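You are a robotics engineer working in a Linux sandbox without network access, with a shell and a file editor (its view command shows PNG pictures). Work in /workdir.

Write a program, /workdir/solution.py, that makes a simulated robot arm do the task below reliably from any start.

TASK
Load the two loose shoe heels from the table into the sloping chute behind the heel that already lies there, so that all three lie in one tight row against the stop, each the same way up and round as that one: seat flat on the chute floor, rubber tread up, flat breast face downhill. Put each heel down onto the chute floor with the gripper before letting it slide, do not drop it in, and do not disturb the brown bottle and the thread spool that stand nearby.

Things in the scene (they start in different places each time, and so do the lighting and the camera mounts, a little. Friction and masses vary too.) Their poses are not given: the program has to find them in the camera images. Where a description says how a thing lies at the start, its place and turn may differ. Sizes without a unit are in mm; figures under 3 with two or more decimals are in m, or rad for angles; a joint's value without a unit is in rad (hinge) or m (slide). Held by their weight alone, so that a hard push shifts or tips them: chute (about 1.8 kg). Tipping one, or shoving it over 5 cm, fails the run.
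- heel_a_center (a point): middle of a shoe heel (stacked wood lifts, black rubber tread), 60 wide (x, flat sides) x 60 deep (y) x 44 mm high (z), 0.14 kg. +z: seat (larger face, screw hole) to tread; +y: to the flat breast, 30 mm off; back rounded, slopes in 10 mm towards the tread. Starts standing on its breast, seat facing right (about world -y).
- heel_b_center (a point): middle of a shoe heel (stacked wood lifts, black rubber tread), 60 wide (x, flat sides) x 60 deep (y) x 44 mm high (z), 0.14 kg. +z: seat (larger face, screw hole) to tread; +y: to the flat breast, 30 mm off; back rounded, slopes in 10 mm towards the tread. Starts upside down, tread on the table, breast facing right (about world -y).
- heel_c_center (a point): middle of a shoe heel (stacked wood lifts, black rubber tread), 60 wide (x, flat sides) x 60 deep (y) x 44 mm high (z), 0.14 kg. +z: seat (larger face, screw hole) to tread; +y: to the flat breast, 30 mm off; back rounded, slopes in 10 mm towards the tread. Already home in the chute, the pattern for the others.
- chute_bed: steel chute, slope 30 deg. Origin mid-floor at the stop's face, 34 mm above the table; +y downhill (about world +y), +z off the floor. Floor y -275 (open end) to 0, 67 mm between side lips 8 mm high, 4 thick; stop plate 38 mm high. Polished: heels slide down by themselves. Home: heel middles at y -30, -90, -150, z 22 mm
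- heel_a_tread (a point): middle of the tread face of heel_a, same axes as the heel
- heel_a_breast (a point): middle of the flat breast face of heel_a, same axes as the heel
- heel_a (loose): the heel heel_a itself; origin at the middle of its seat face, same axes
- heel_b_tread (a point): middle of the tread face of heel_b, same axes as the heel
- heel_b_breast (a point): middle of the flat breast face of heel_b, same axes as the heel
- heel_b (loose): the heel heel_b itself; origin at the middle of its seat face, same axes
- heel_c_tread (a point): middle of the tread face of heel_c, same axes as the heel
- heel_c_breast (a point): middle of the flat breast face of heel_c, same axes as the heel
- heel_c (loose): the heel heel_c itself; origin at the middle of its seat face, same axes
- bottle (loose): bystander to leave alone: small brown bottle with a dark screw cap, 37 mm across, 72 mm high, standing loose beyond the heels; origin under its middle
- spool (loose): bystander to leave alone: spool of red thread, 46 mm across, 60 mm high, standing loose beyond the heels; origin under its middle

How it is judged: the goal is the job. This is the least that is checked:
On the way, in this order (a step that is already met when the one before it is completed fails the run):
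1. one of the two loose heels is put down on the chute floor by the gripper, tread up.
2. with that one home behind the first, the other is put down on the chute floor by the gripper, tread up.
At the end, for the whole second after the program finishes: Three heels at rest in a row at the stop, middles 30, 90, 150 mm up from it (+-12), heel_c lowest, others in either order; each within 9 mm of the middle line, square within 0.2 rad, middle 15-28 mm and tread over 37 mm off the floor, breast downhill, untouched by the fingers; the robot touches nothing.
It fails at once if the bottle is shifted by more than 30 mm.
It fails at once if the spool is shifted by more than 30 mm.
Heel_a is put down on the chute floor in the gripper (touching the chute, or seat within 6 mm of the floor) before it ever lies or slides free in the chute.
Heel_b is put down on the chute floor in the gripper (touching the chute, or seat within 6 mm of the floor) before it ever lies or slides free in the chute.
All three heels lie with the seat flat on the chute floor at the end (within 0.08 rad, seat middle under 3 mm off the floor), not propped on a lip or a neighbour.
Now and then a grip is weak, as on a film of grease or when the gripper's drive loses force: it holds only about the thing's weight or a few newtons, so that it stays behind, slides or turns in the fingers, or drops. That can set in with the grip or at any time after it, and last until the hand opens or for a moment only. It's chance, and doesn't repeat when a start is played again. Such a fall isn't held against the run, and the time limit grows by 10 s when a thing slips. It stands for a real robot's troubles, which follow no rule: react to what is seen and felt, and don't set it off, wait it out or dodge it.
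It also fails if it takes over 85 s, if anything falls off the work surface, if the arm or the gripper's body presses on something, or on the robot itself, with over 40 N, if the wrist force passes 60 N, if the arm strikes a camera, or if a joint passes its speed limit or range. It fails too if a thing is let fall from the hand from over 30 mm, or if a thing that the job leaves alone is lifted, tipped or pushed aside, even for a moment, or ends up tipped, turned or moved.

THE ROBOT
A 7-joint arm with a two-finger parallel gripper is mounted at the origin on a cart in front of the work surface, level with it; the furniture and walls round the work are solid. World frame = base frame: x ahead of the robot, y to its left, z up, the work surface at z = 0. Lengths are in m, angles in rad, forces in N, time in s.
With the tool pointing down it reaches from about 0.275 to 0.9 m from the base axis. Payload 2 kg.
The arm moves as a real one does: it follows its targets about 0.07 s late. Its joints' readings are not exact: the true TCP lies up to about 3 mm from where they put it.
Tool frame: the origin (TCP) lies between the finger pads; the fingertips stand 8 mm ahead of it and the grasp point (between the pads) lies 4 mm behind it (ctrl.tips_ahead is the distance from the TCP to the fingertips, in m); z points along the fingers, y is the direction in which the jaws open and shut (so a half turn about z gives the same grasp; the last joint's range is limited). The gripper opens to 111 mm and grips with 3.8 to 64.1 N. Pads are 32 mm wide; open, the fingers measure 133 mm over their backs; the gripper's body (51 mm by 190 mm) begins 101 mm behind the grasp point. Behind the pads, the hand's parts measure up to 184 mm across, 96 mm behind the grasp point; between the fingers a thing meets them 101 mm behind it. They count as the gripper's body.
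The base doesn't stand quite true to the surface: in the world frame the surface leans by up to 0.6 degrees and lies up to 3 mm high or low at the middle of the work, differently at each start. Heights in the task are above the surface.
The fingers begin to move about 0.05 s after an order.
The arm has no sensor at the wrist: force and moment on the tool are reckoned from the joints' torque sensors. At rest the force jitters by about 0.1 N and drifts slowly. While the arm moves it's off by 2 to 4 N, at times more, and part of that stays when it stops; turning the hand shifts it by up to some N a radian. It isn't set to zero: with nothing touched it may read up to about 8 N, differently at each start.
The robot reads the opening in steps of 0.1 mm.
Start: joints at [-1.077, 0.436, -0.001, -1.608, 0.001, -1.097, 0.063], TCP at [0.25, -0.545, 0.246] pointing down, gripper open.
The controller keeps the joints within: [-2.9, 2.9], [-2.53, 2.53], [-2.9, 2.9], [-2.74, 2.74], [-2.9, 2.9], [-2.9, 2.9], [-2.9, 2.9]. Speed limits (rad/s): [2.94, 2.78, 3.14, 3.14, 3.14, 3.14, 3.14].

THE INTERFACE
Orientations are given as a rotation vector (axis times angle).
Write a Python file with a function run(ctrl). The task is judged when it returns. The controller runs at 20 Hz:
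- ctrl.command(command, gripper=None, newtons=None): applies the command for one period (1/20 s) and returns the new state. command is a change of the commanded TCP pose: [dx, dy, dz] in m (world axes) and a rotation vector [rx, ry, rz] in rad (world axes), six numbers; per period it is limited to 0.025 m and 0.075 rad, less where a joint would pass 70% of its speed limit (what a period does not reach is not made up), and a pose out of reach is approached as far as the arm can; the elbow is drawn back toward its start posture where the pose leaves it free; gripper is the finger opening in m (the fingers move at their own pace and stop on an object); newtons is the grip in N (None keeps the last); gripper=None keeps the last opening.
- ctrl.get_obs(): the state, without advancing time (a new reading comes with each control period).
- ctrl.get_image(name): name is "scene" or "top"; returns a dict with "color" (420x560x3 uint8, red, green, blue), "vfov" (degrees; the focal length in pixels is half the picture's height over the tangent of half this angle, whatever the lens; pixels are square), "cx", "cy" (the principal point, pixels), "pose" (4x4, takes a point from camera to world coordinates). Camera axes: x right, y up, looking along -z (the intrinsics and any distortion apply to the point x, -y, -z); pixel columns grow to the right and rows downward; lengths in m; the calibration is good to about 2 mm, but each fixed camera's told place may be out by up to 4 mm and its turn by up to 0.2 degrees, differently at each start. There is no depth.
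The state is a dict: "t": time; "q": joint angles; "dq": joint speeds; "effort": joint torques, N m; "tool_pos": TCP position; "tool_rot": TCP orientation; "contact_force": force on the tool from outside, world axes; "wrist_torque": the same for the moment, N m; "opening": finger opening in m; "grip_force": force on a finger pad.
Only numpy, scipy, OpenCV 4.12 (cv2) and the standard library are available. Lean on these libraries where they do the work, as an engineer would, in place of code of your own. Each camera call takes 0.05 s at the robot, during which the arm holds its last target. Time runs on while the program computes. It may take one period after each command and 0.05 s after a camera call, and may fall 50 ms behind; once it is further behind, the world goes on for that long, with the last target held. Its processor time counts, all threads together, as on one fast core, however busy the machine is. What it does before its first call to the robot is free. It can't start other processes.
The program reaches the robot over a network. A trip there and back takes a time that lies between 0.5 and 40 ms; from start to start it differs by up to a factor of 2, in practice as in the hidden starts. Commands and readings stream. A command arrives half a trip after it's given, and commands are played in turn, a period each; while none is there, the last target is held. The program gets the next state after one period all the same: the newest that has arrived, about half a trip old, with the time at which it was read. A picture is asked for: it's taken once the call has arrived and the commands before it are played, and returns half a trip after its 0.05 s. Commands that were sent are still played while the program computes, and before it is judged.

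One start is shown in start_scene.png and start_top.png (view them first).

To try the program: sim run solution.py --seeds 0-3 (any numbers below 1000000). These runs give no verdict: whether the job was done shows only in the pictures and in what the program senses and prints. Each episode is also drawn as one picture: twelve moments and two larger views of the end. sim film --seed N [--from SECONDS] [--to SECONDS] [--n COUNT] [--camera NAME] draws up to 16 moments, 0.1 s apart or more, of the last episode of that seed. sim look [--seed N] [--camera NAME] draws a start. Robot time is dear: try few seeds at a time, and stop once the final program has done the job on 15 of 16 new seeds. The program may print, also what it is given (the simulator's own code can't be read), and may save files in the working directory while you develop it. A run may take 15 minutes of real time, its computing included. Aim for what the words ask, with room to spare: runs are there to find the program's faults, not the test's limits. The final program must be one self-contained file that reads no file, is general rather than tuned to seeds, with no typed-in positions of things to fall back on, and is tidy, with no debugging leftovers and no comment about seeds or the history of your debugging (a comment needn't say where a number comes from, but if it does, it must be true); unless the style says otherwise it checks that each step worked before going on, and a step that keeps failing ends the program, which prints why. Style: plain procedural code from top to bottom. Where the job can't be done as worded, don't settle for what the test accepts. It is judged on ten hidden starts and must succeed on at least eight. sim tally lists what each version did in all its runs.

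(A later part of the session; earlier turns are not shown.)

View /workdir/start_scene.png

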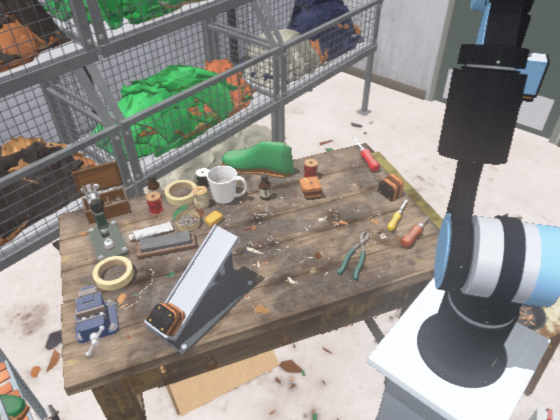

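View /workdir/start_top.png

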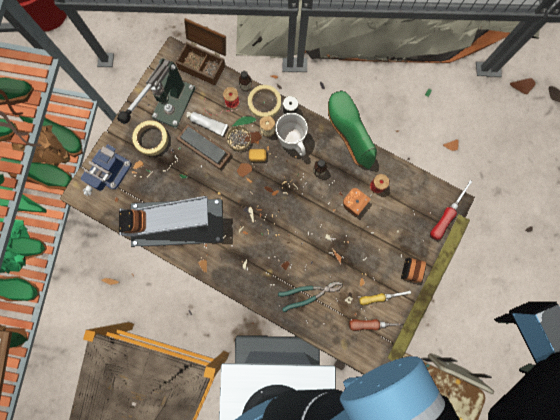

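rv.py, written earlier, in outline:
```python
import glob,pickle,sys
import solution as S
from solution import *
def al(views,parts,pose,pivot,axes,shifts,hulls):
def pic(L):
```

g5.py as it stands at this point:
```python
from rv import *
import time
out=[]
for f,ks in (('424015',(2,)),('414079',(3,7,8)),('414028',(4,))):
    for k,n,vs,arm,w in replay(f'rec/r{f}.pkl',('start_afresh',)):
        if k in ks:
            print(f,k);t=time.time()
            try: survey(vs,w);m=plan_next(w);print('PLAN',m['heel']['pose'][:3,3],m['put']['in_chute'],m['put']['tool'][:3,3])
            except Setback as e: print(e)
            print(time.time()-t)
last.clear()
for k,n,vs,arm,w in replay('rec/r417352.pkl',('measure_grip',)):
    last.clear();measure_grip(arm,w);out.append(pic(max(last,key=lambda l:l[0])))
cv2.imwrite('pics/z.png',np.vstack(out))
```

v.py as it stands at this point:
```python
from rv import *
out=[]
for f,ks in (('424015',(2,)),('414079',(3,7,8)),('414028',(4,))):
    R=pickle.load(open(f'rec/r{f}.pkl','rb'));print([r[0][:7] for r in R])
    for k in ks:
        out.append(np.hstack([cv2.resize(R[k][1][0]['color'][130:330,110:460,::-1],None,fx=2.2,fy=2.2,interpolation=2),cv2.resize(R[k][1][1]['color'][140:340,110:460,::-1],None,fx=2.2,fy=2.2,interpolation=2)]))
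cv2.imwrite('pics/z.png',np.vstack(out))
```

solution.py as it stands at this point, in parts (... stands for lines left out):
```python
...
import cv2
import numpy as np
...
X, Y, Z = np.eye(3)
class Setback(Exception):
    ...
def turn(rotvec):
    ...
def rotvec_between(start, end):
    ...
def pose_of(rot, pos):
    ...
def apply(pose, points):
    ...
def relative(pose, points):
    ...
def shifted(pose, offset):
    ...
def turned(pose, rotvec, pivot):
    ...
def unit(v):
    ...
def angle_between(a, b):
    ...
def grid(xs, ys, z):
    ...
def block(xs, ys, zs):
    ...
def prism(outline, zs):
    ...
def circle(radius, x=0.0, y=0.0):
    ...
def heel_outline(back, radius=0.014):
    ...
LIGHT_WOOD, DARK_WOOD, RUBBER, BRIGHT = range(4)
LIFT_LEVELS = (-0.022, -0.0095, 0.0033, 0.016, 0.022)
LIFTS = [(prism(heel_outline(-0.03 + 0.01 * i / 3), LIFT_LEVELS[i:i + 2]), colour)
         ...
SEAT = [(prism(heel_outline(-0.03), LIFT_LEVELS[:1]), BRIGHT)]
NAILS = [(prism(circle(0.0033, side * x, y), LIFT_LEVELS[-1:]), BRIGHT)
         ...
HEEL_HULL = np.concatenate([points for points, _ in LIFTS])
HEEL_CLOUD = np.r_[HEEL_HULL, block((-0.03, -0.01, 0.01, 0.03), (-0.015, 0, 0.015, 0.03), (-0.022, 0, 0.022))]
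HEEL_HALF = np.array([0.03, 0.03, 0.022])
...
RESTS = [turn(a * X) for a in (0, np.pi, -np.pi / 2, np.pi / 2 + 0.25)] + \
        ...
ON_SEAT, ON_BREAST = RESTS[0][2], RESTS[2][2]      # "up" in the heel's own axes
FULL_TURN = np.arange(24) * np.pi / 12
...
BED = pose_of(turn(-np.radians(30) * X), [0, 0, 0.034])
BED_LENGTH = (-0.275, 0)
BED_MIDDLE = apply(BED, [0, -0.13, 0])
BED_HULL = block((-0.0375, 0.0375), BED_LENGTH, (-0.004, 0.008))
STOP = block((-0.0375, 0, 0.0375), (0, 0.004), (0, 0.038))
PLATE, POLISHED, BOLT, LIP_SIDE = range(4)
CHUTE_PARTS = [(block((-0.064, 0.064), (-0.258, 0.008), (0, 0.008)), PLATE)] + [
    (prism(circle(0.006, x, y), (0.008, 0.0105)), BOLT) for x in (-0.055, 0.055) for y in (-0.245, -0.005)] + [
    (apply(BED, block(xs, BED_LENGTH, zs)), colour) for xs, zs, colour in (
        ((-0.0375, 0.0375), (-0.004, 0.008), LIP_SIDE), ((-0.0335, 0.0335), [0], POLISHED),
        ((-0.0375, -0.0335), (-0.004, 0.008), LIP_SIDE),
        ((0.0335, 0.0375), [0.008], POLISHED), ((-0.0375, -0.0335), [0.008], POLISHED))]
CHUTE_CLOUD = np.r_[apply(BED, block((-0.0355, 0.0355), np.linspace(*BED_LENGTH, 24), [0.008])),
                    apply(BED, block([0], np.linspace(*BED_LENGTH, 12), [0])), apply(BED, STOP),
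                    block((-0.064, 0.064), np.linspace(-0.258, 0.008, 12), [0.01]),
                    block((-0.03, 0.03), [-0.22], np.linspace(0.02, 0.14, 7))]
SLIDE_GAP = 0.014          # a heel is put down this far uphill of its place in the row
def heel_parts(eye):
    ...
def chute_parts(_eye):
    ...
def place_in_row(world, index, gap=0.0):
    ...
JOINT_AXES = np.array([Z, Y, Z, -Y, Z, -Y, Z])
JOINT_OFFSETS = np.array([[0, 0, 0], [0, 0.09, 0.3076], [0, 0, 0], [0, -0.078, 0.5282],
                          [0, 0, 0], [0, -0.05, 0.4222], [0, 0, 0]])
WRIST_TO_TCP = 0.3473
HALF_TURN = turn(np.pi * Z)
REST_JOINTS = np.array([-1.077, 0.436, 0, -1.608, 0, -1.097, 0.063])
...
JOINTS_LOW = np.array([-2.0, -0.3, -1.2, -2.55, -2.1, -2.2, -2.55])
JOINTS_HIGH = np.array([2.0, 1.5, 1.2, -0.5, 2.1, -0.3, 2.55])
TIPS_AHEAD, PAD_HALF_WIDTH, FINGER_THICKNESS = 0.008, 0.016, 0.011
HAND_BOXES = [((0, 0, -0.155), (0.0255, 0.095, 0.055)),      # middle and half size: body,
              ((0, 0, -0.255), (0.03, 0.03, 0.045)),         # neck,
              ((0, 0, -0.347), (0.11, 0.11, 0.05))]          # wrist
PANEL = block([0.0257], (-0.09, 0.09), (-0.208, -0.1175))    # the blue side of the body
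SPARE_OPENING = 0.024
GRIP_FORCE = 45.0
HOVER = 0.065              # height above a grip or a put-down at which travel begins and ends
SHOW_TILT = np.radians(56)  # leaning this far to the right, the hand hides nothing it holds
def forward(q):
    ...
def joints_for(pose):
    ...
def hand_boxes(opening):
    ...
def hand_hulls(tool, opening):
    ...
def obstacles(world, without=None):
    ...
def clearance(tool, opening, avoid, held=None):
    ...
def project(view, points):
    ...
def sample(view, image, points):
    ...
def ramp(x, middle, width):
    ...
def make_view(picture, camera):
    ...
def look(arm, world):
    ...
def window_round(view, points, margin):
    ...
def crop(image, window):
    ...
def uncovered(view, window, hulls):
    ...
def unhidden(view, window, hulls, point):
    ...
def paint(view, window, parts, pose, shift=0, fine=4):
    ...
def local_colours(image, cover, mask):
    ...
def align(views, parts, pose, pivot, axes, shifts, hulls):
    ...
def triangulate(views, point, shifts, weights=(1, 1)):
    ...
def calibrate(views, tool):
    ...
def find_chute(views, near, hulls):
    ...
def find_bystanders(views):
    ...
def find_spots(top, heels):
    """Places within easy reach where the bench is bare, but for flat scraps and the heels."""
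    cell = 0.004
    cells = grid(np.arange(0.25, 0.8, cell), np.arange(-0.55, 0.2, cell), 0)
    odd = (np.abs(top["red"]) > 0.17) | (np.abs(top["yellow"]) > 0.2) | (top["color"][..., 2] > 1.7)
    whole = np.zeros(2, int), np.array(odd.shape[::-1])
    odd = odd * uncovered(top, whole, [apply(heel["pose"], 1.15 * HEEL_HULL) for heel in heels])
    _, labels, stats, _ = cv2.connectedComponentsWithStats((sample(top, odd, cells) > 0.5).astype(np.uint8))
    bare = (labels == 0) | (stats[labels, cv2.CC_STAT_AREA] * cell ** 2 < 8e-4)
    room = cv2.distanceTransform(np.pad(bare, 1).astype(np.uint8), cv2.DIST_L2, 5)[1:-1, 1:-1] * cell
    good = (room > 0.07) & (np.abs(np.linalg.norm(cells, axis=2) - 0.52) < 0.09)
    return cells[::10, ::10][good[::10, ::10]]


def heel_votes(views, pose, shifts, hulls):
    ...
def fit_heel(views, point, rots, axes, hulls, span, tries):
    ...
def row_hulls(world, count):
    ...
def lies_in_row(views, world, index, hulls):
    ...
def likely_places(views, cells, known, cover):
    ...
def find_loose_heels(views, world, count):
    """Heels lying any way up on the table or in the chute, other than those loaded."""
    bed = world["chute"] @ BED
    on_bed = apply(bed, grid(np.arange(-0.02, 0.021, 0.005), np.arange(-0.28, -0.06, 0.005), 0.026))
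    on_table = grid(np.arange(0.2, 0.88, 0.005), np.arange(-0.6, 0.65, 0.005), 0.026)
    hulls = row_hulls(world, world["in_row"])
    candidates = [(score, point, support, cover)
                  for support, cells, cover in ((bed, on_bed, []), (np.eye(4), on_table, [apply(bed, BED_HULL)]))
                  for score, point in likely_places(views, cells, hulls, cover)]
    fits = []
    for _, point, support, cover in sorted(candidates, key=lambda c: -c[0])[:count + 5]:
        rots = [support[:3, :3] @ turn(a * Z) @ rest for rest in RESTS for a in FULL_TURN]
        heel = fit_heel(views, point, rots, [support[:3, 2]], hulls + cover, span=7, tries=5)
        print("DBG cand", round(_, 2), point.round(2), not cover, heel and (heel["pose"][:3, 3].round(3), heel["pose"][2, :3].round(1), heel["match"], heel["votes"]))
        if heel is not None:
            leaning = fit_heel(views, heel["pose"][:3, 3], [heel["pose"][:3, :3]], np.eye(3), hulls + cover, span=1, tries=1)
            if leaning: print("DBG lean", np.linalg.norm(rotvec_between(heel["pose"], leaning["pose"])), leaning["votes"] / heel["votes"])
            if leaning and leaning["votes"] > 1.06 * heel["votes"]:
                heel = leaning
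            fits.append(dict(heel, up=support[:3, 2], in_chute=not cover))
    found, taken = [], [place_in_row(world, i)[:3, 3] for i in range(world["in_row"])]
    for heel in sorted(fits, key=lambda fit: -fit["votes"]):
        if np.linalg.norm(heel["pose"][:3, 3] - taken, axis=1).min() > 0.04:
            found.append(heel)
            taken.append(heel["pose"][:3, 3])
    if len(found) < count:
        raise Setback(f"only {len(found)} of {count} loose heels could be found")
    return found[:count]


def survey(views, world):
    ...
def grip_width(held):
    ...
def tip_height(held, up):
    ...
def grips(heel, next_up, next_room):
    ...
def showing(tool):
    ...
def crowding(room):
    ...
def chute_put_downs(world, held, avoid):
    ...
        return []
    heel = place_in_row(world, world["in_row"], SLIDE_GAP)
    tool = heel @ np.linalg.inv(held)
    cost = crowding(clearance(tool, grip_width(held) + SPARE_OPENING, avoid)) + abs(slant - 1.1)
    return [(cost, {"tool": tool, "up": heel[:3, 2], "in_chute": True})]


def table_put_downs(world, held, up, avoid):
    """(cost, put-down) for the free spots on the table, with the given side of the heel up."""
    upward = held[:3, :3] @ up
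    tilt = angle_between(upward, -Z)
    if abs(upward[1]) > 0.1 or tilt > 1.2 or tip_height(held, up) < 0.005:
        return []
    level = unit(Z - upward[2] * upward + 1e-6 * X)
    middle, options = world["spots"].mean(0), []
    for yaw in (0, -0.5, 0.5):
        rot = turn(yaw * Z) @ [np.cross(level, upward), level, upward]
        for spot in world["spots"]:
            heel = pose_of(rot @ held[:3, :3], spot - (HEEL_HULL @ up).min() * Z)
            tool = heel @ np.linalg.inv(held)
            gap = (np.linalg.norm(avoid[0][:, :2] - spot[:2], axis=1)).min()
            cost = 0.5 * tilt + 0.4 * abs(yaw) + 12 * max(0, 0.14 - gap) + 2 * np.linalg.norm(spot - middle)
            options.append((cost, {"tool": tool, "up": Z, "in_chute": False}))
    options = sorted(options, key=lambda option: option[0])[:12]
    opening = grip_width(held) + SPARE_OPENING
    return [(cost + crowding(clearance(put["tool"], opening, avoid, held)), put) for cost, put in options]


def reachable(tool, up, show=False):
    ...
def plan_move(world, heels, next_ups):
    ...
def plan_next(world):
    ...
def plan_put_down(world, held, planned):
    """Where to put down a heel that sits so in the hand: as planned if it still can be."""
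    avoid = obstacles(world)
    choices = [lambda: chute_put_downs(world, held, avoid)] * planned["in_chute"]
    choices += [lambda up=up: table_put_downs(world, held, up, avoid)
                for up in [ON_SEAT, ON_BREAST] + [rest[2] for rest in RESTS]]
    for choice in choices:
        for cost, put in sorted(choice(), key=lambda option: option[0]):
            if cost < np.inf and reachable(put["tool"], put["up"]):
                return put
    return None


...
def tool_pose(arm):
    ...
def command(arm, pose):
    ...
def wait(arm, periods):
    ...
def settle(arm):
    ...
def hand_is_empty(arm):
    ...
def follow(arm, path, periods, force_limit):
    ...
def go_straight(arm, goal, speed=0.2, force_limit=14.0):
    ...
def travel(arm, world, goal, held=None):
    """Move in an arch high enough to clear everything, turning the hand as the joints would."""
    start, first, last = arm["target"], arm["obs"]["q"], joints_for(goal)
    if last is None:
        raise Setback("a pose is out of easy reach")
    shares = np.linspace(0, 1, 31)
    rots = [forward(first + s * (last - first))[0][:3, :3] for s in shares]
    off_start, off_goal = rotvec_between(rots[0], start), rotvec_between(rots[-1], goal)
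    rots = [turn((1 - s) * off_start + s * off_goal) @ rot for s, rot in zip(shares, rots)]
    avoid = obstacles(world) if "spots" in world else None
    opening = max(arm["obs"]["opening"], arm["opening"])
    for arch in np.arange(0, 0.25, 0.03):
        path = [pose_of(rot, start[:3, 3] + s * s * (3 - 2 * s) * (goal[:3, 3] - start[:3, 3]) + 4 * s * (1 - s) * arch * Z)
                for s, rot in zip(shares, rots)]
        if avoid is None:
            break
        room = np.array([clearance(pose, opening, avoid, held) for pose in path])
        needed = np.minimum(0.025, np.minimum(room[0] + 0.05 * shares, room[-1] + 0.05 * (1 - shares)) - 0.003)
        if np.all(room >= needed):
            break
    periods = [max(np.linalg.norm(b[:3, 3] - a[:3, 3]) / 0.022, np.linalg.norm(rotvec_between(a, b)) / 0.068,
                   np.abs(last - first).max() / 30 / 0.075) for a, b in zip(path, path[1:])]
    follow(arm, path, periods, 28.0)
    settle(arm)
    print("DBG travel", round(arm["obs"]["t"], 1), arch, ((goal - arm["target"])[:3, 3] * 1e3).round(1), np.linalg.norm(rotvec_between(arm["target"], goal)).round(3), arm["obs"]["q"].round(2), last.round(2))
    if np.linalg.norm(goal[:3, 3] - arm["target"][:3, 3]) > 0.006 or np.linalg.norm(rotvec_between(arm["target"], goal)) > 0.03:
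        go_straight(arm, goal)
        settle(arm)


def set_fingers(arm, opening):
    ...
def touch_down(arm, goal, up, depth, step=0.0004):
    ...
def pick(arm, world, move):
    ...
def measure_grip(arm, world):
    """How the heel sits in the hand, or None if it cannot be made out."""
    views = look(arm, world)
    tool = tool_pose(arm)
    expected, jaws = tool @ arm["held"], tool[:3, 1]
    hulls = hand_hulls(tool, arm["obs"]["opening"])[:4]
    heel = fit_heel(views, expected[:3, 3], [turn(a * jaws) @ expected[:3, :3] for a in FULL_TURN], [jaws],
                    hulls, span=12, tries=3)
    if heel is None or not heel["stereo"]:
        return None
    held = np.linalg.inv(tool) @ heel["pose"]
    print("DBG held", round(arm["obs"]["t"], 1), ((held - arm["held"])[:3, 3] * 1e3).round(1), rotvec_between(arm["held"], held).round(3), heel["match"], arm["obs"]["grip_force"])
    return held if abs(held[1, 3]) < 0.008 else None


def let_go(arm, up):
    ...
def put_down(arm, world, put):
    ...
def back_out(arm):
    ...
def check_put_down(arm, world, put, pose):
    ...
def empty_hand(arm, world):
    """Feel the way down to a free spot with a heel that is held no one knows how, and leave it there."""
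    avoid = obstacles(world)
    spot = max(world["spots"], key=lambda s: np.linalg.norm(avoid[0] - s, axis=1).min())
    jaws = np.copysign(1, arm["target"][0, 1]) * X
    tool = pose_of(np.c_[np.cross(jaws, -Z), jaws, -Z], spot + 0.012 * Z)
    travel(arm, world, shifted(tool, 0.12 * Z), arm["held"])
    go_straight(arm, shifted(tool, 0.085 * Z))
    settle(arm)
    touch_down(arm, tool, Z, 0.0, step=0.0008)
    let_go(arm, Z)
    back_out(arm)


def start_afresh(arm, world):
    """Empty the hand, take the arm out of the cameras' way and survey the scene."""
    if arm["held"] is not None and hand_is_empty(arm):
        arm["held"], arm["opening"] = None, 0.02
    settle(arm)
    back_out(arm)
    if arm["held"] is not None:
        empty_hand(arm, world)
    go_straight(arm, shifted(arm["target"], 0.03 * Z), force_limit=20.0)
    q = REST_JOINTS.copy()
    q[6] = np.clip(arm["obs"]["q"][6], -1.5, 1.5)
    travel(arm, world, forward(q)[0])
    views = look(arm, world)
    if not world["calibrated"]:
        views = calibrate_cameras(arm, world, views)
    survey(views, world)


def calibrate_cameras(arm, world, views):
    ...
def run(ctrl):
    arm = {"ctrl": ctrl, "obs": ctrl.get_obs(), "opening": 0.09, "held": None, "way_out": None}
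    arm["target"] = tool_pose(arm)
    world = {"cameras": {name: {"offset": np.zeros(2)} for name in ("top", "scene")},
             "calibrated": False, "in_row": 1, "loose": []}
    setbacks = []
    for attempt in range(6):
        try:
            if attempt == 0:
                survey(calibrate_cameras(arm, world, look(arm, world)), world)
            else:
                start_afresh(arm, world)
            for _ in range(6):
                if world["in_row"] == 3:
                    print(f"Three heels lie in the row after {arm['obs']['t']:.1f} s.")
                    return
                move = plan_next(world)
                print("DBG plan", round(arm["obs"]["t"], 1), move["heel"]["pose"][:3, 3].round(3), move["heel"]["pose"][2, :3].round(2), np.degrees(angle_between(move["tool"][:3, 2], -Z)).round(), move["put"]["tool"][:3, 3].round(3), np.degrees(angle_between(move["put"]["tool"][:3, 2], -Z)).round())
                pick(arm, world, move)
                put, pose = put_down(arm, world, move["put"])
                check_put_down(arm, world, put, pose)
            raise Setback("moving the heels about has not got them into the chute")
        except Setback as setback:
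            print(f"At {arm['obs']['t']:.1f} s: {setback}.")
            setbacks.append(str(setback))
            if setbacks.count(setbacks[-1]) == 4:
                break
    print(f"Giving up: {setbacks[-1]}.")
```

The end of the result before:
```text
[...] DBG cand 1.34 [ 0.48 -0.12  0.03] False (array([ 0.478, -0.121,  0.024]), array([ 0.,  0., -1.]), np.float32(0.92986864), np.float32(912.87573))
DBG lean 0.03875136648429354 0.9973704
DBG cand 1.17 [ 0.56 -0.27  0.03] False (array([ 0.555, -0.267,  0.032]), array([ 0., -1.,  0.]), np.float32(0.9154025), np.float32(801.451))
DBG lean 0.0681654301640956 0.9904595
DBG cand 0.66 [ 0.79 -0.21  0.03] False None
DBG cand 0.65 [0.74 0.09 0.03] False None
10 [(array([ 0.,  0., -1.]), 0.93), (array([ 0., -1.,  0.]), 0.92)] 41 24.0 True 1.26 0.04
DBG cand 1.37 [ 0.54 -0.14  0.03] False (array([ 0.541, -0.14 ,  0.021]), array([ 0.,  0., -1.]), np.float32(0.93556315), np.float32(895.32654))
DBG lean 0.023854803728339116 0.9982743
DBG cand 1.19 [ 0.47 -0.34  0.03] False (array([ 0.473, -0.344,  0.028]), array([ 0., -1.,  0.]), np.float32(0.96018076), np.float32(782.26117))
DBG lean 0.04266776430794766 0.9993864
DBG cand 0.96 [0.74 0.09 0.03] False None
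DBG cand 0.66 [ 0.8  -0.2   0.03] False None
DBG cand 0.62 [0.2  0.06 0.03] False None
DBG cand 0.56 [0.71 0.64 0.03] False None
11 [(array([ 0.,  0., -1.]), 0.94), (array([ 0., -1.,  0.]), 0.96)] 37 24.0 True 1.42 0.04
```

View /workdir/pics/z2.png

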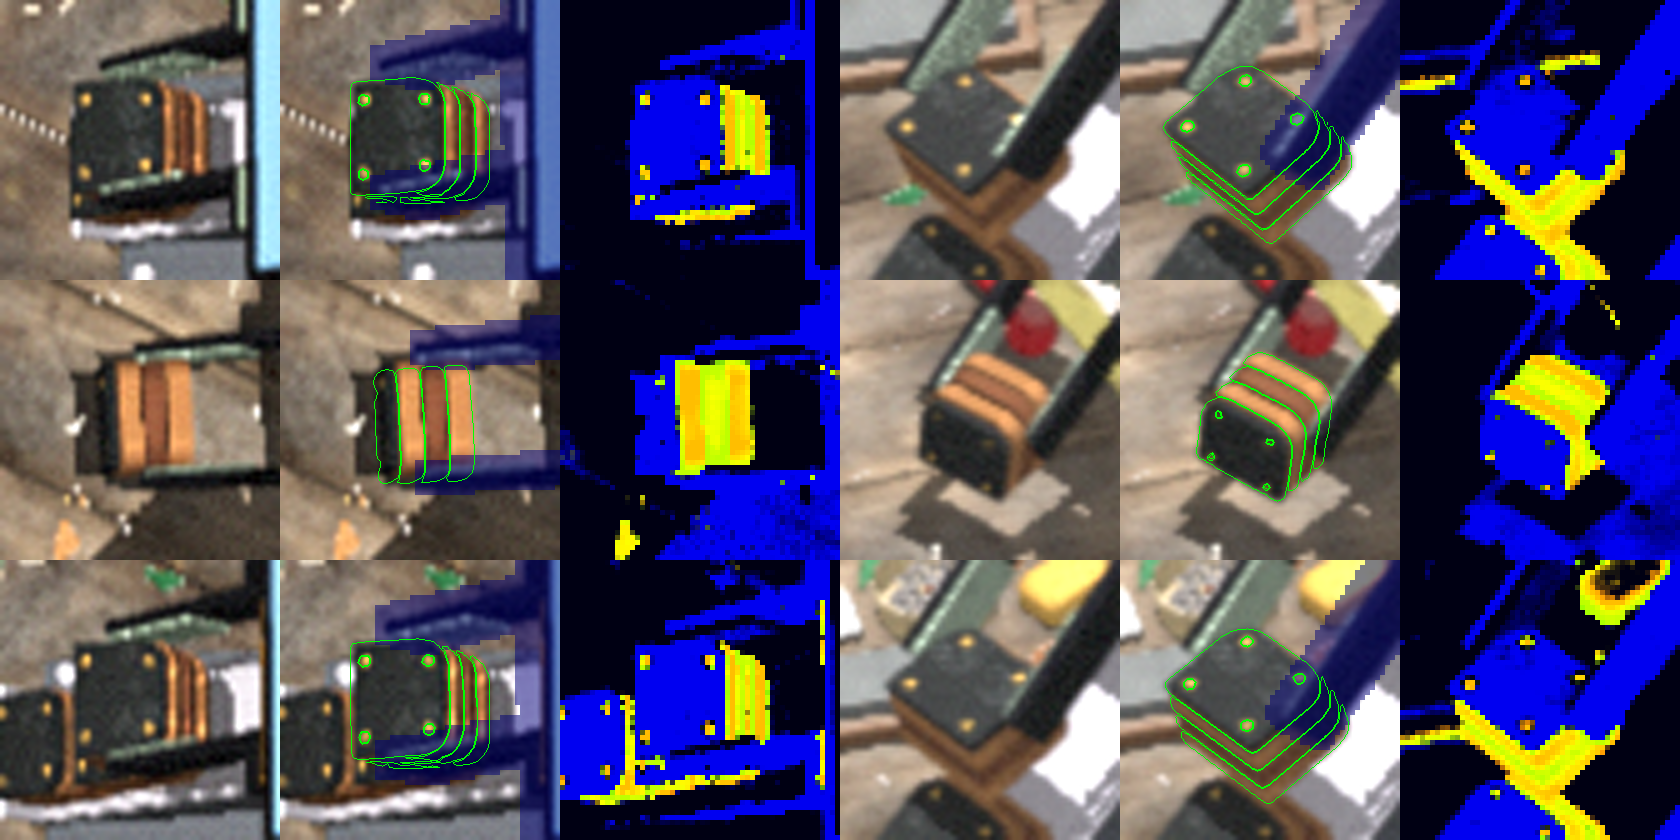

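```bash
cd /workdir; cat > g6.py <<'E'
from rv import *
out=[]
for k,n,vs,arm,w in replay('rec/r414079.pkl',('start_afresh',)):
    if k==7:
        p=np.array([.41,-.22,.026]);rots=[turn(a*Z)@r for r in RESTS for a in FULL_TURN]
        fit_heel(vs,p,rots,[Z],[],7,8)
        for l in last: print(l[0],l[2][2,:3],l[2][:3,2]);out.append(pic(l))
cv2.imwrite('pics/z.png',np.vstack(out[:5]))
E
python3 g6.py
```

View /workdir/pics/z.png

```text
832.59705 [1. 0. 0.] [-0.026  1.     0.   ]
    [0.97 0.79] [1. 1.] [-3.7  1.3 -0.4  1.7]
816.61755 [ 0. -1.  0.] [0.02 1.   0.  ]
    [0.95 0.74] [1. 1.] [-3.4  0.9 -1.7 -1. ]
827.33167 [-1.  0.  0.] [0.06  0.998 0.   ]
    [0.97 0.84] [1. 1.] [-3.7  0.1 -2.6  0.3]
826.7778 [-1.  0.  0.] [0.062 0.998 0.   ]
    [0.96 0.84] [1. 1.] [-3.7  0.1 -2.6  0.4]
836.0311 [1. 0. 0.] [-0.039  0.999  0.   ]
    [0.98 0.8 ] [1. 1.] [-3.7  1.2 -0.6  1.6]
798.4301 [ 0. -1.  0.] [0.028 1.    0.   ]
    [0.9  0.74] [1. 1.] [-3.4  1.7 -1.7 -1. ]
647.00366 [ 0.     0.969 -0.247] [ 0.002  0.969 -0.247]
    [0.86 0.63] [1. 1.] [-0.8  0.8 -1.4 -1.4]
831.1134 [1. 0. 0.] [-0.022  1.     0.   ]
    [0.97 0.79] [1. 1.] [-3.7  1.3 -0.4  1.7]
```

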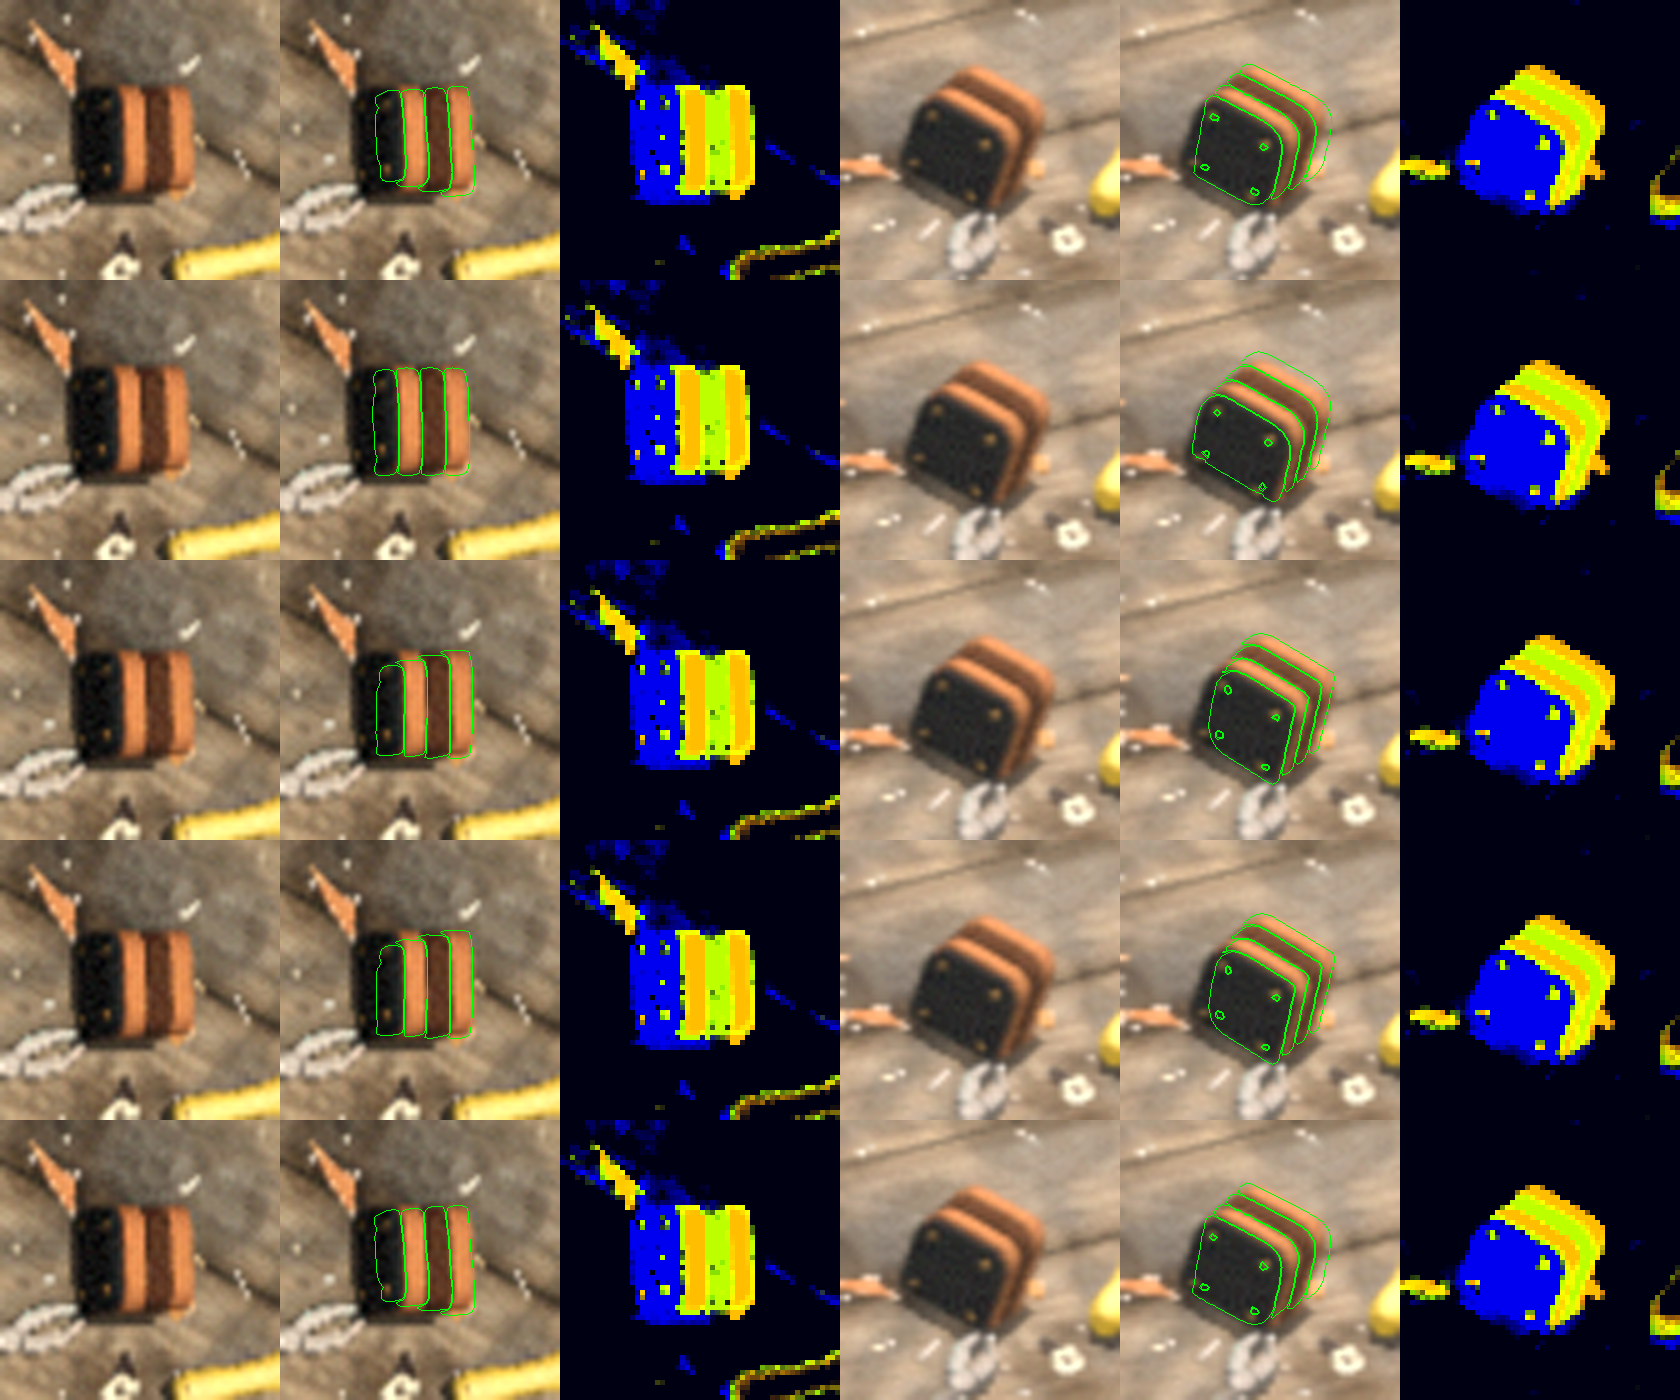

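```bash
cd /workdir; python3 - <<'E'
s=open('solution.py').read()
a=s.index('        if heel is not None:\n            leaning');b=s.index('    found, taken')
s=s[:a]+'''        if heel is not None and heel["match"] > 0.52:
            leaning = fit_heel(views, point, rots, np.eye(3), hulls + cover, span=7, tries=4)
            if leaning: print("DBG lean", leaning["pose"][2, :3].round(2), leaning["votes"] / heel["votes"])
            if leaning and leaning["votes"] > 1.05 * heel["votes"]:
                heel = leaning
            fits.append(dict(heel, up=support[:3, 2], in_chute=not cover))
'''+s[b:]
s=s.replace("np.linalg.norm(cells, axis=2) - 0.52) < 0.09","np.linalg.norm(cells, axis=2) - 0.54) < 0.07")
s=s.replace("abs(held[1, 3]) < 0.008","abs(held[1, 3]) < 0.01").replace("step=0.0008","step=0.0006")
s=s.replace('''def table_put_downs(''','''def spot_costs(world, avoid):
    """Spots are the better the farther from other things and the nearer the middle of the bare bench."""
    spots = world["spots"]
    gaps = np.linalg.norm(spots[:, None, :2] - avoid[0][:, :2], axis=2).min(1)
    return 12 * np.maximum(0, 0.14 - gaps) + 2 * np.linalg.norm(spots - spots.mean(0), axis=1)


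def table_put_downs(''')
a=s.index('    middle, options = world');b=s.index('    options = sorted(options')
s=s[:a]+'''    costs, options = spot_costs(world, avoid), []
    for yaw in (0, -0.5, 0.5):
        rot = turn(yaw * Z) @ [np.cross(level, upward), level, upward]
        for spot, cost in zip(world["spots"], costs):
            heel = pose_of(rot @ held[:3, :3], spot - (HEEL_HULL @ up).min() * Z)
            options.append((cost + 0.5 * tilt + 0.4 * abs(yaw),
                            {"tool": heel @ np.linalg.inv(held), "up": Z, "in_chute": False}))
'''+s[b:]
s=s.replace('''    avoid = obstacles(world)
    spot = max(world["spots"], key=lambda s: np.linalg.norm(avoid[0] - s, axis=1).min())
''','''    spot = world["spots"][spot_costs(world, obstacles(world)).argmin()]
''')
open('solution.py','w').write(s)
E
export OMP_NUM_THREADS=1; python3 g5.py | grep -v None | cut -c1-150; python3 off.py | grep -e lean | awk '{print $NF}' | sort | tail -3; python3 pl.py | tail -1
sed -i 's/^MODES.*/MODES = {424015: (1, 42, 6, .07), 414079: (1, 60, 3, .066), 414028: (3, 30, 3, .066), 417352: (2, 1, 8, .07)}/' inj.txt
cat >> inj.txt <<'E'
_mg = measure_grip
def measure_grip(arm, world):
    h = _mg(arm, world)
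    if h is not None and _F["mode"][:2] == (2, 1) and _F["n"] == 1:
        h = shifted(h, -0.004 * Y * np.sign(arm["target"][0, 1])); print("INJECT bias")
    return h
E
mv rec/* rec_old; cat solution.py hook.txt inj.txt > dev.py; sim run dev.py --seeds 0-3 | grep -v -e 'DBG travel' -e bottle -e spool -e panel -e calib -e cand -e lean| uniq -w 12
```

```text
424015 2
DBG cand 1.38 [ 0.5  -0.17  0.03] False (array([ 0.497, -0.164,  0.024]), array([ 0.,  0., -1.]), np.float32(0.9026385), np.float32(899.60486))
DBG lean [-0.03 -0.04 -1.  ] 0.9956158
DBG cand 0.99 [0.57 0.25 0.03] False (array([0.542, 0.241, 0.026]), array([ 0., -1.,  0.]), np.float32(0.6343506), np.float32(201.6673))
DBG lean [-0.99  0.16  0.05] 0.9023841
DBG cand 0.91 [0.54 0.25 0.11] True (array([0.546, 0.265, 0.103]), array([ 0. , -0.5,  0.9]), np.float32(0.62685966), np.float32(897.78107))
DBG lean [ 0.02 -0.51  0.86] 0.99705327
DBG cand 0.63 [ 0.83 -0.19  0.03] False (array([ 0.835, -0.2  ,  0.025]), array([0., 0., 1.]), np.float32(0.45618472), np.float32(382.85883))
PLAN [0.546 0.265 0.103] True [0.547 0.261 0.119]
1.958554744720459
414079 3
DBG cand 1.35 [ 0.46 -0.11  0.03] False (array([ 0.46 , -0.114,  0.024]), array([ 0.,  0., -1.]), np.float32(0.9356254), np.float32(957.28784))
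DBG lean [-0.06 -0.03 -1.  ] 0.9905158
DBG cand 1.0 [0.59 0.3  0.1 ] True (array([0.584, 0.293, 0.105]), array([0. , 1. , 0.3]), np.float32(0.7246227), np.float32(902.06335))
DBG lean [-0.01  1.   -0.05] 1.3237976
DBG cand 0.89 [0.61 0.3  0.03] False (array([0.56 , 0.297, 0.026]), array([-1.,  0.,  0.]), np.float32(0.59793156), np.float32(202.44063))
DBG lean [-0.12 -0.98  0.15] 1.1354425
PLAN [0.581 0.302 0.106] False [ 0.49  -0.312  0.03 ]
2.1280391216278076
414079 7
DBG cand 1.13 [ 0.41 -0.22  0.03] False (array([ 0.406, -0.209,  0.03 ]), array([1., 0., 0.]), np.float32(0.8722483), np.float32(836.0311))
DBG lean [-0.07 -0.95  0.31] 1.1207415
DBG cand 1.0 [0.59 0.3  0.1 ] True (array([0.584, 0.293, 0.105]), array([0. , 1. , 0.3]), np.float32(0.7233778), np.float32(901.4441))
DBG lean [-0.01  1.   -0.05] 1.322183
DBG cand 0.89 [0.61 0.3  0.03] False (array([0.56 , 0.298, 0.026]), array([-1.,  0.,  0.]), np.float32(0.5948477), np.float32(200.52762))
DBG lean [-0.1  -0.98  0.16] 1.1386336
PLAN [0.581 0.302 0.106] False [ 0.489 -0.032  0.03 ]
2.116819143295288
414079 8
DBG cand 0.99 [0.59 0.3  0.1 ] True (array([0.584, 0.293, 0.106]), array([0. , 1. , 0.3]), np.float32(0.72439563), np.float32(903.1188))
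DBG lean [-0.01  1.   -0.05] 1.3226004
DBG cand 0.89 [0.61 0.3  0.03] False (array([0.56 , 0.299, 0.026]), array([-1.,  0.,  0.]), np.float32(0.59288335), np.float32(197.38503))
DBG lean [-0.11 -0.99  0.12] 1.1402893
DBG cand 0.78 [ 0.4  -0.22  0.03] False (array([ 0.403, -0.228,  0.024]), array([0., 0., 1.]), np.float32(0.61662674), np.float32(627.68005))
DBG lean [-0.05  0.09  0.99] 0.97851497
PLAN [0.581 0.302 0.106] False [ 0.49  -0.032  0.03 ]
2.183220863342285
414028 4
DBG row 1 [ 1.8 -0.4  0.4] [-0.019 -0.035  0.007] 0.63591236 True
DBG cand 1.39 [ 0.42 -0.21  0.03] False (array([ 0.412, -0.21 ,  0.022]), array([ 0.,  0., -1.]), np.float32(0.9388207), np.float32(941.7733))
DBG lean [ 0.03 -0.06 -1.  ] 0.9944718
DBG cand 0.65 [ 0.81 -0.2   0.03] False (array([ 0.828, -0.205,  0.028]), array([0., 0., 1.]), np.float32(0.45752275), np.float32(375.44855))
PLAN [ 0.412 -0.21   0.022] False [ 0.49  -0.15   0.021]
1.2831847667694092
DBG held 10.8 [-3.9 -3.4  7.1] [-0.     0.009  0.   ] 0.7099145 44.9964947020635
    [0.76 0.67] [0.68 0.74] [-0.8  1.7  0.3  3.8]
DBG held 24.9 [-3.3  5.4  4.8] [ 0.     0.063 -0.   ] 0.78430915 44.999630246311426
    [0.96 0.67] [0.86 1.  ] [-1.8  2.3  0.   1.6]
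DBG held 36.2 [-0.2  2.8  9.9] [-0.    -0.197  0.   ] 0.7013094 45.00111555273179
    [0.69 0.71] [0.69 0.77] [-2.8  1.4 -1.4  4.1]
1.0020342
1.0024846
1.0038204
start Counter({3: 137, 4: 9, 5: 4}) 0.2881908416748047
seed 0: ran (57.91 s, 5.13 s of it while the program computed)
  peaks (forces smoothed over 0.04 s; joint_speed as a share of its limit): {'wrist_N': 4.96, 'joint_speed': 0.69}
  printed:
    DBG row 0 [-0.1  0.7  1.1] [-0.005 -0.011 -0.004] 0.67533296 True
    DBG plan 2.7 [ 0.451 -0.269  0.032] [ 0. -1.  0.] 24.0 [0.547 0.26  0.119] 36.0
    DBG grip 9.3 0.05978 44.858385156364804 [-0.6 -0.4 -0.9]
    INJECT 11.4 [0.52 0.12 0.26]
    At 12.0 s: the heel slipped out of the fingers.
    DBG plan 15.9 [0.55  0.265 0.104] [ 0.   -0.5   0.87] 26.0 [0.547 0.261 0.119] 26.0
    DBG grip 22.4 0.059902 44.8006753816486 [0.1 0.2 0.5]
    DBG held 24.6 [ 0.1 -1.4 -0.4] [ 0.     0.003 -0.   ] 0.7264306 44.79985218287396
    DBG touch 28.2 0.5 [ 0. -0.  0.] [ 0.1 -0.2 -0.  -0.   0.  -0.1 -0.1  3. ] 3.1
    DBG row 1 [1.9 0.2 0.3] [-0.014 -0.023 -0.023] 0.72490287 True
    DBG plan 30.7 [ 0.497 -0.164  0.024] [ 0.  0. -1.] 32.0 [ 0.49  -0.156  0.033] 58.0
    DBG grip 36.0 0.059902 44.99884340912104 [ 0.1 -0.7  0.8]
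    DBG held 39.0 [-0.4  2.3  2. ] [ 0.     0.003 -0.   ] 0.9302847 32.8580098436214
    DBG touch 41.6 1.1 [ 0.1 -0.1  0. ] [ 0.1 -0.2 -0.1 -0.   0.  -0.1 -0.1  3.1] 2.6
    DBG stands [-0.1  0.5  0.3] [-0.    -0.    -0.014] 0.9466303
    DBG plan 43.5 [ 0.49  -0.149  0.033] [-0. -1.  0.] 24.0 [0.537 0.21  0.149] 36.0
    DBG grip 48.0 0.05978 45.002202317118645 [-0.2 -0.1 -0.7]
    DBG held 50.8 [-0.3 -1.5  1.5] [ 0.   -0.01 -0.  ] 0.7061806 45.00100599601865
    DBG touch 54.0 0.6 [-0.  0. -0.] [ 0.1  0.1 -0.1  0.1 -0.3 -0.5 -0.3  2.6] 5.4
    DBG row 1 [2.  0.3 0. ] [-0.002 -0.022 -0.016] 0.65893203 True
    Three heels lie in the row after 56.4 s.
    REC rec/r424015.pkl
seed 1: ran (77.63 s, 5.37 s of it while the program computed)
  peaks (forces smoothed over 0.04 s; joint_speed as a share of its limit): {'wrist_N': 6.25, 'joint_speed': 0.55}
  printed:
    DBG row 0 [-1.  -1.6  2.1] [ 0.006 -0.007  0.021] 0.71880025 True
    DBG plan 2.6 [ 0.481 -0.301  0.033] [ 0. -1.  0.] 24.0 [0.573 0.294 0.114] 36.0
    DBG grip 9.1 0.059902 44.78532453496882 [-0.6 -0.1 -1.1]
    INJECT 12.1 [0.57 0.32 0.17]
    DBG held 12.7 [-55.4  -0.1  22.3] [-0.     1.457 -0.   ] 0.7915758 0.0
    At 13.5 s: the heel slipped out of the fingers.
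    DBG plan 17.5 [0.569 0.308 0.103] [-0.    0.88  0.48] 2.0 [ 0.49  -0.311  0.033] 59.0
    DBG grip 24.3 0.05978 44.977492523253204 [ 0.1 -0.1 -0.3]
    DBG held 28.6 [0.1 2.1 2.5] [ 0.    -0.011 -0.   ] 0.8350896 44.97746621837109
    DBG touch 31.3 0.2 [ 0.  -0.1  0. ] [ 0.   0.2  0.2 -0.   0.1 -0.1 -0.2  2.7] 5.4
    DBG stands [-0.4  0.3  0.5] [-0.     0.     0.018] 0.74332696
    DBG plan 33.2 [ 0.489 -0.309  0.024] [ 0. -0.  1.] 24.0 [0.574 0.29  0.113] 6.0
    DBG grip 36.9 0.05978 44.937074119225144 [-1.1 -1.6 -0.6]
    DBG held 41.3 [ 1.  -1.5  2.1] [-0.    -0.002  0.   ] 0.8494803 44.937933292239904
    DBG touch 46.8 -0.2 [ 0.  0. -0.] [ 0.2 -0.   0.1  0.2  0.  -0.2  0.2  8.7] 4.6
    DBG row 1 [ 2.1  1.3 -0.6] [-0.005 -0.008  0.003] 0.752504 True
    DBG plan 49.8 [ 0.46  -0.114  0.024] [ 0.  0. -1.] 24.0 [ 0.49  -0.155  0.033] 66.0
    DBG grip 55.2 0.059902 44.838116616010666 [ 0.1 -0.7  0.6]
    DBG held 58.2 [-3.2  2.4  1.9] [0.    0.005 0.   ] 0.8176652 44.83347125351429
    DBG touch 61.0 0.3 [-0.1  0.1  0. ] [ 0.2  0.  -0.  -0.2 -0.1 -0.1  0.1  3.1] 2.2
    DBG stands [-0.9  0.6  0.2] [0.    0.    0.005] 0.93096876
    DBG plan 62.9 [ 0.49  -0.15   0.033] [-0. -1. -0.] 24.0 [0.582 0.242 0.146] 36.0
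    DBG grip 67.5 0.05978 44.86496937966194 [-0.5 -0.  -1. ]
    DBG held 70.6 [ 0.6 -2.6  2.3] [ 0.    -0.018  0.   ] 0.7568774 44.85186960148326
    DBG touch 74.0 0.8 [-0.3  0.1 -0.1] [ 0.1 -0.1 -0.1  0.1 -0.1 -0.5  1.4  2.6] 4.6
    DBG row 1 [1.3 0.8 0. ] [-0.019  0.006 -0.005] 0.6702842 True
    Three heels lie in the row after 76.1 s.
    REC rec/r414079.pkl
seed 2: stopped at 46.41 s: the force at the wrist passed 60 N (46.41 s, 6.03 s of it while the program computed)
  peaks (forces smoothed over 0.04 s; joint_speed as a share of its limit): {'wrist_N': 75.3, 'joint_speed': 0.69}
  printed:
    DBG row 0 [-0.4 -0.3  1.2] [-0.01  -0.014  0.012] 0.65467167 True
    DBG plan 2.6 [ 0.537 -0.107  0.031] [ 0. -1.  0.] 24.0 [0.572 0.219 0.116] 36.0
    DBG grip 11.0 0.05978 45.00283451518044 [-0.4 -0.7 -0.8]
    DBG held 13.8 [ 0.1 -1.8  3.1] [ 0.    -0.024 -0.   ] 0.6910575 45.001547627616674
    DBG touch 16.9 0.7 [ 0.   0.1 -0.1] [-0.  -0.  -0.1  0.2  0.  -0.2 -0.2  2.9] 4.9
    DBG row 1 [1.2 0.  0.5] [-0.014 -0.011  0.003] 0.6880073 True
    DBG plan 19.4 [ 0.456 -0.3    0.021] [ 0.  0. -1.] 32.0 [ 0.49  -0.196  0.031] 58.0
    DBG grip 24.5 0.059902 44.83972133137286 [ 0.2 -0.4  0.9]
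    DBG held 27.4 [-1.6  2.7  3.2] [ 0.   -0.01  0.  ] 0.8884051 44.83562069479376
    DBG touch 30.2 -0.1 [ 0. -0.  0.] [-0.   0.  -0.  -0.2  0.   0.1  0.8  3. ] 4.0
    DBG stands [1.  0.1 0.6] [ 0.    -0.    -0.014] 0.88460535
    DBG plan 32.1 [ 0.491 -0.19   0.03 ] [-0. -1.  0.] 24.0 [0.563 0.167 0.146] 36.0
    DBG grip 36.8 0.05978 44.911982287012506 [-0.5  0.1 -1.1]
    INJECT 38.3 [ 0.51 -0.08  0.2 ]
    At 39.1 s: the heel slipped out of the fingers.
    DBG row 1 [ 1.9 -0.3  0.6] [-0.024 -0.026  0.002] 0.6496846 True
    DBG plan 42.8 [0.618 0.03  0.026] [ 0.07 -0.99 -0.15] 32.0 [0.563 0.168 0.145] 37.0
    REC rec/r414028.pkl
seed 3: ran (60.05 s, 4.64 s of it while the program computed)
  peaks (forces smoothed over 0.04 s; joint_speed as a share of its limit): {'wrist_N': 4.82, 'joint_speed': 0.59}
  printed:
    DBG row 0 [-0.  -0.7  2.2] [-0.006 -0.037 -0.002] 0.68916553 True
    DBG plan 2.9 [ 0.536 -0.332  0.029] [ 0. -1.  0.] 24.0 [0.573 0.287 0.113] 36.0
    DBG grip 9.0 0.05978 44.940122792031616 [-0.7 -0.7 -0.9]
    DBG held 12.6 [ 0.8 -3.5  4.1] [-0.    -0.018 -0.   ] 0.6924825 44.93909651006106
    INJECT bias
    DBG touch 14.9 9.4 [ 0.  -0.2  0.1] [-0.1 -0.2 -0.   0.   0.2 -0.2  0.2  3. ] 5.0
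    The heel did not come to rest where it should: lifting it to look again.
    DBG held 17.0 [ 0.3  4.1 -0.4] [-0.     0.008  0.   ] 0.707008 44.939537399914116
    INJECT bias
    DBG touch 20.1 1.9 [ 0. -0.  0.] [-0.  -0.1 -0.1  0.   0.   0.2  0.4  3. ] 3.1
    DBG row 1 [2.3 0.2 0.8] [-0.005 -0.032 -0.025] 0.6839067 True
    DBG plan 22.8 [ 0.491 -0.031  0.02 ] [ 0.  0. -1.] 32.0 [ 0.49  -0.156  0.029] 58.0
    DBG grip 28.3 0.05978 44.985203405376524 [-0.3 -0.5 -0.1]
    INJECT 28.3 [ 0.49 -0.03  0.03]
    At 29.1 s: the heel slipped out of the fingers.
    DBG row 1 [2.8 0.5 0.6] [ 0.008 -0.039 -0.013] 0.65152955 True
    DBG plan 33.3 [ 0.491 -0.03   0.02 ] [ 0.  0. -1.] 32.0 [ 0.49  -0.156  0.029] 58.0
    DBG grip 39.4 0.05978 44.95290240214672 [-0.6 -0.7 -0.6]
    DBG held 42.7 [ 4.2 -3.9  4. ] [-0.     0.032 -0.   ] 0.86372584 44.95395567515516
    DBG touch 45.3 1.6 [-0. -0.  0.] [ 0.1 -0.  -0.   0.1 -0.   0.1  0.8  4.2] 5.8
    DBG stands [ 1.  -1.5 -0.7] [-0.    -0.    -0.015] 0.8475855
    DBG plan 47.2 [ 0.491 -0.112  0.029] [-0. -1. -0.] 24.0 [0.575 0.236 0.143] 36.0
    DBG grip 50.7 0.05978 44.87965341401264 [-0.3 -2.1 -0.4]
    DBG held 53.5 [-0.8 -3.1  3.6] [-0.    -0.014  0.   ] 0.67006475 44.87742638328257
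    DBG touch 56.4 1.1 [ 0.1 -0.1  0. ] [-0.1  0.1 -0.   0.1  0.1 -0.2 -0.   3. ] 3.3
    DBG row 1 [2.7 0.1 0.6] [-0.011 -0.033 -0.019] 0.6436022 True
    Three heels lie in the row after 58.5 s.
    REC rec/r417352.pkl
seed 0 drawn, picture: /workdir/pics/film_39_0.png
seed 1 drawn, picture: /workdir/pics/film_39_1.png
seed 2 drawn, picture: /workdir/pics/film_39_2.png
seed 3 drawn, picture: /workdir/pics/film_39_3.png
4 run
```

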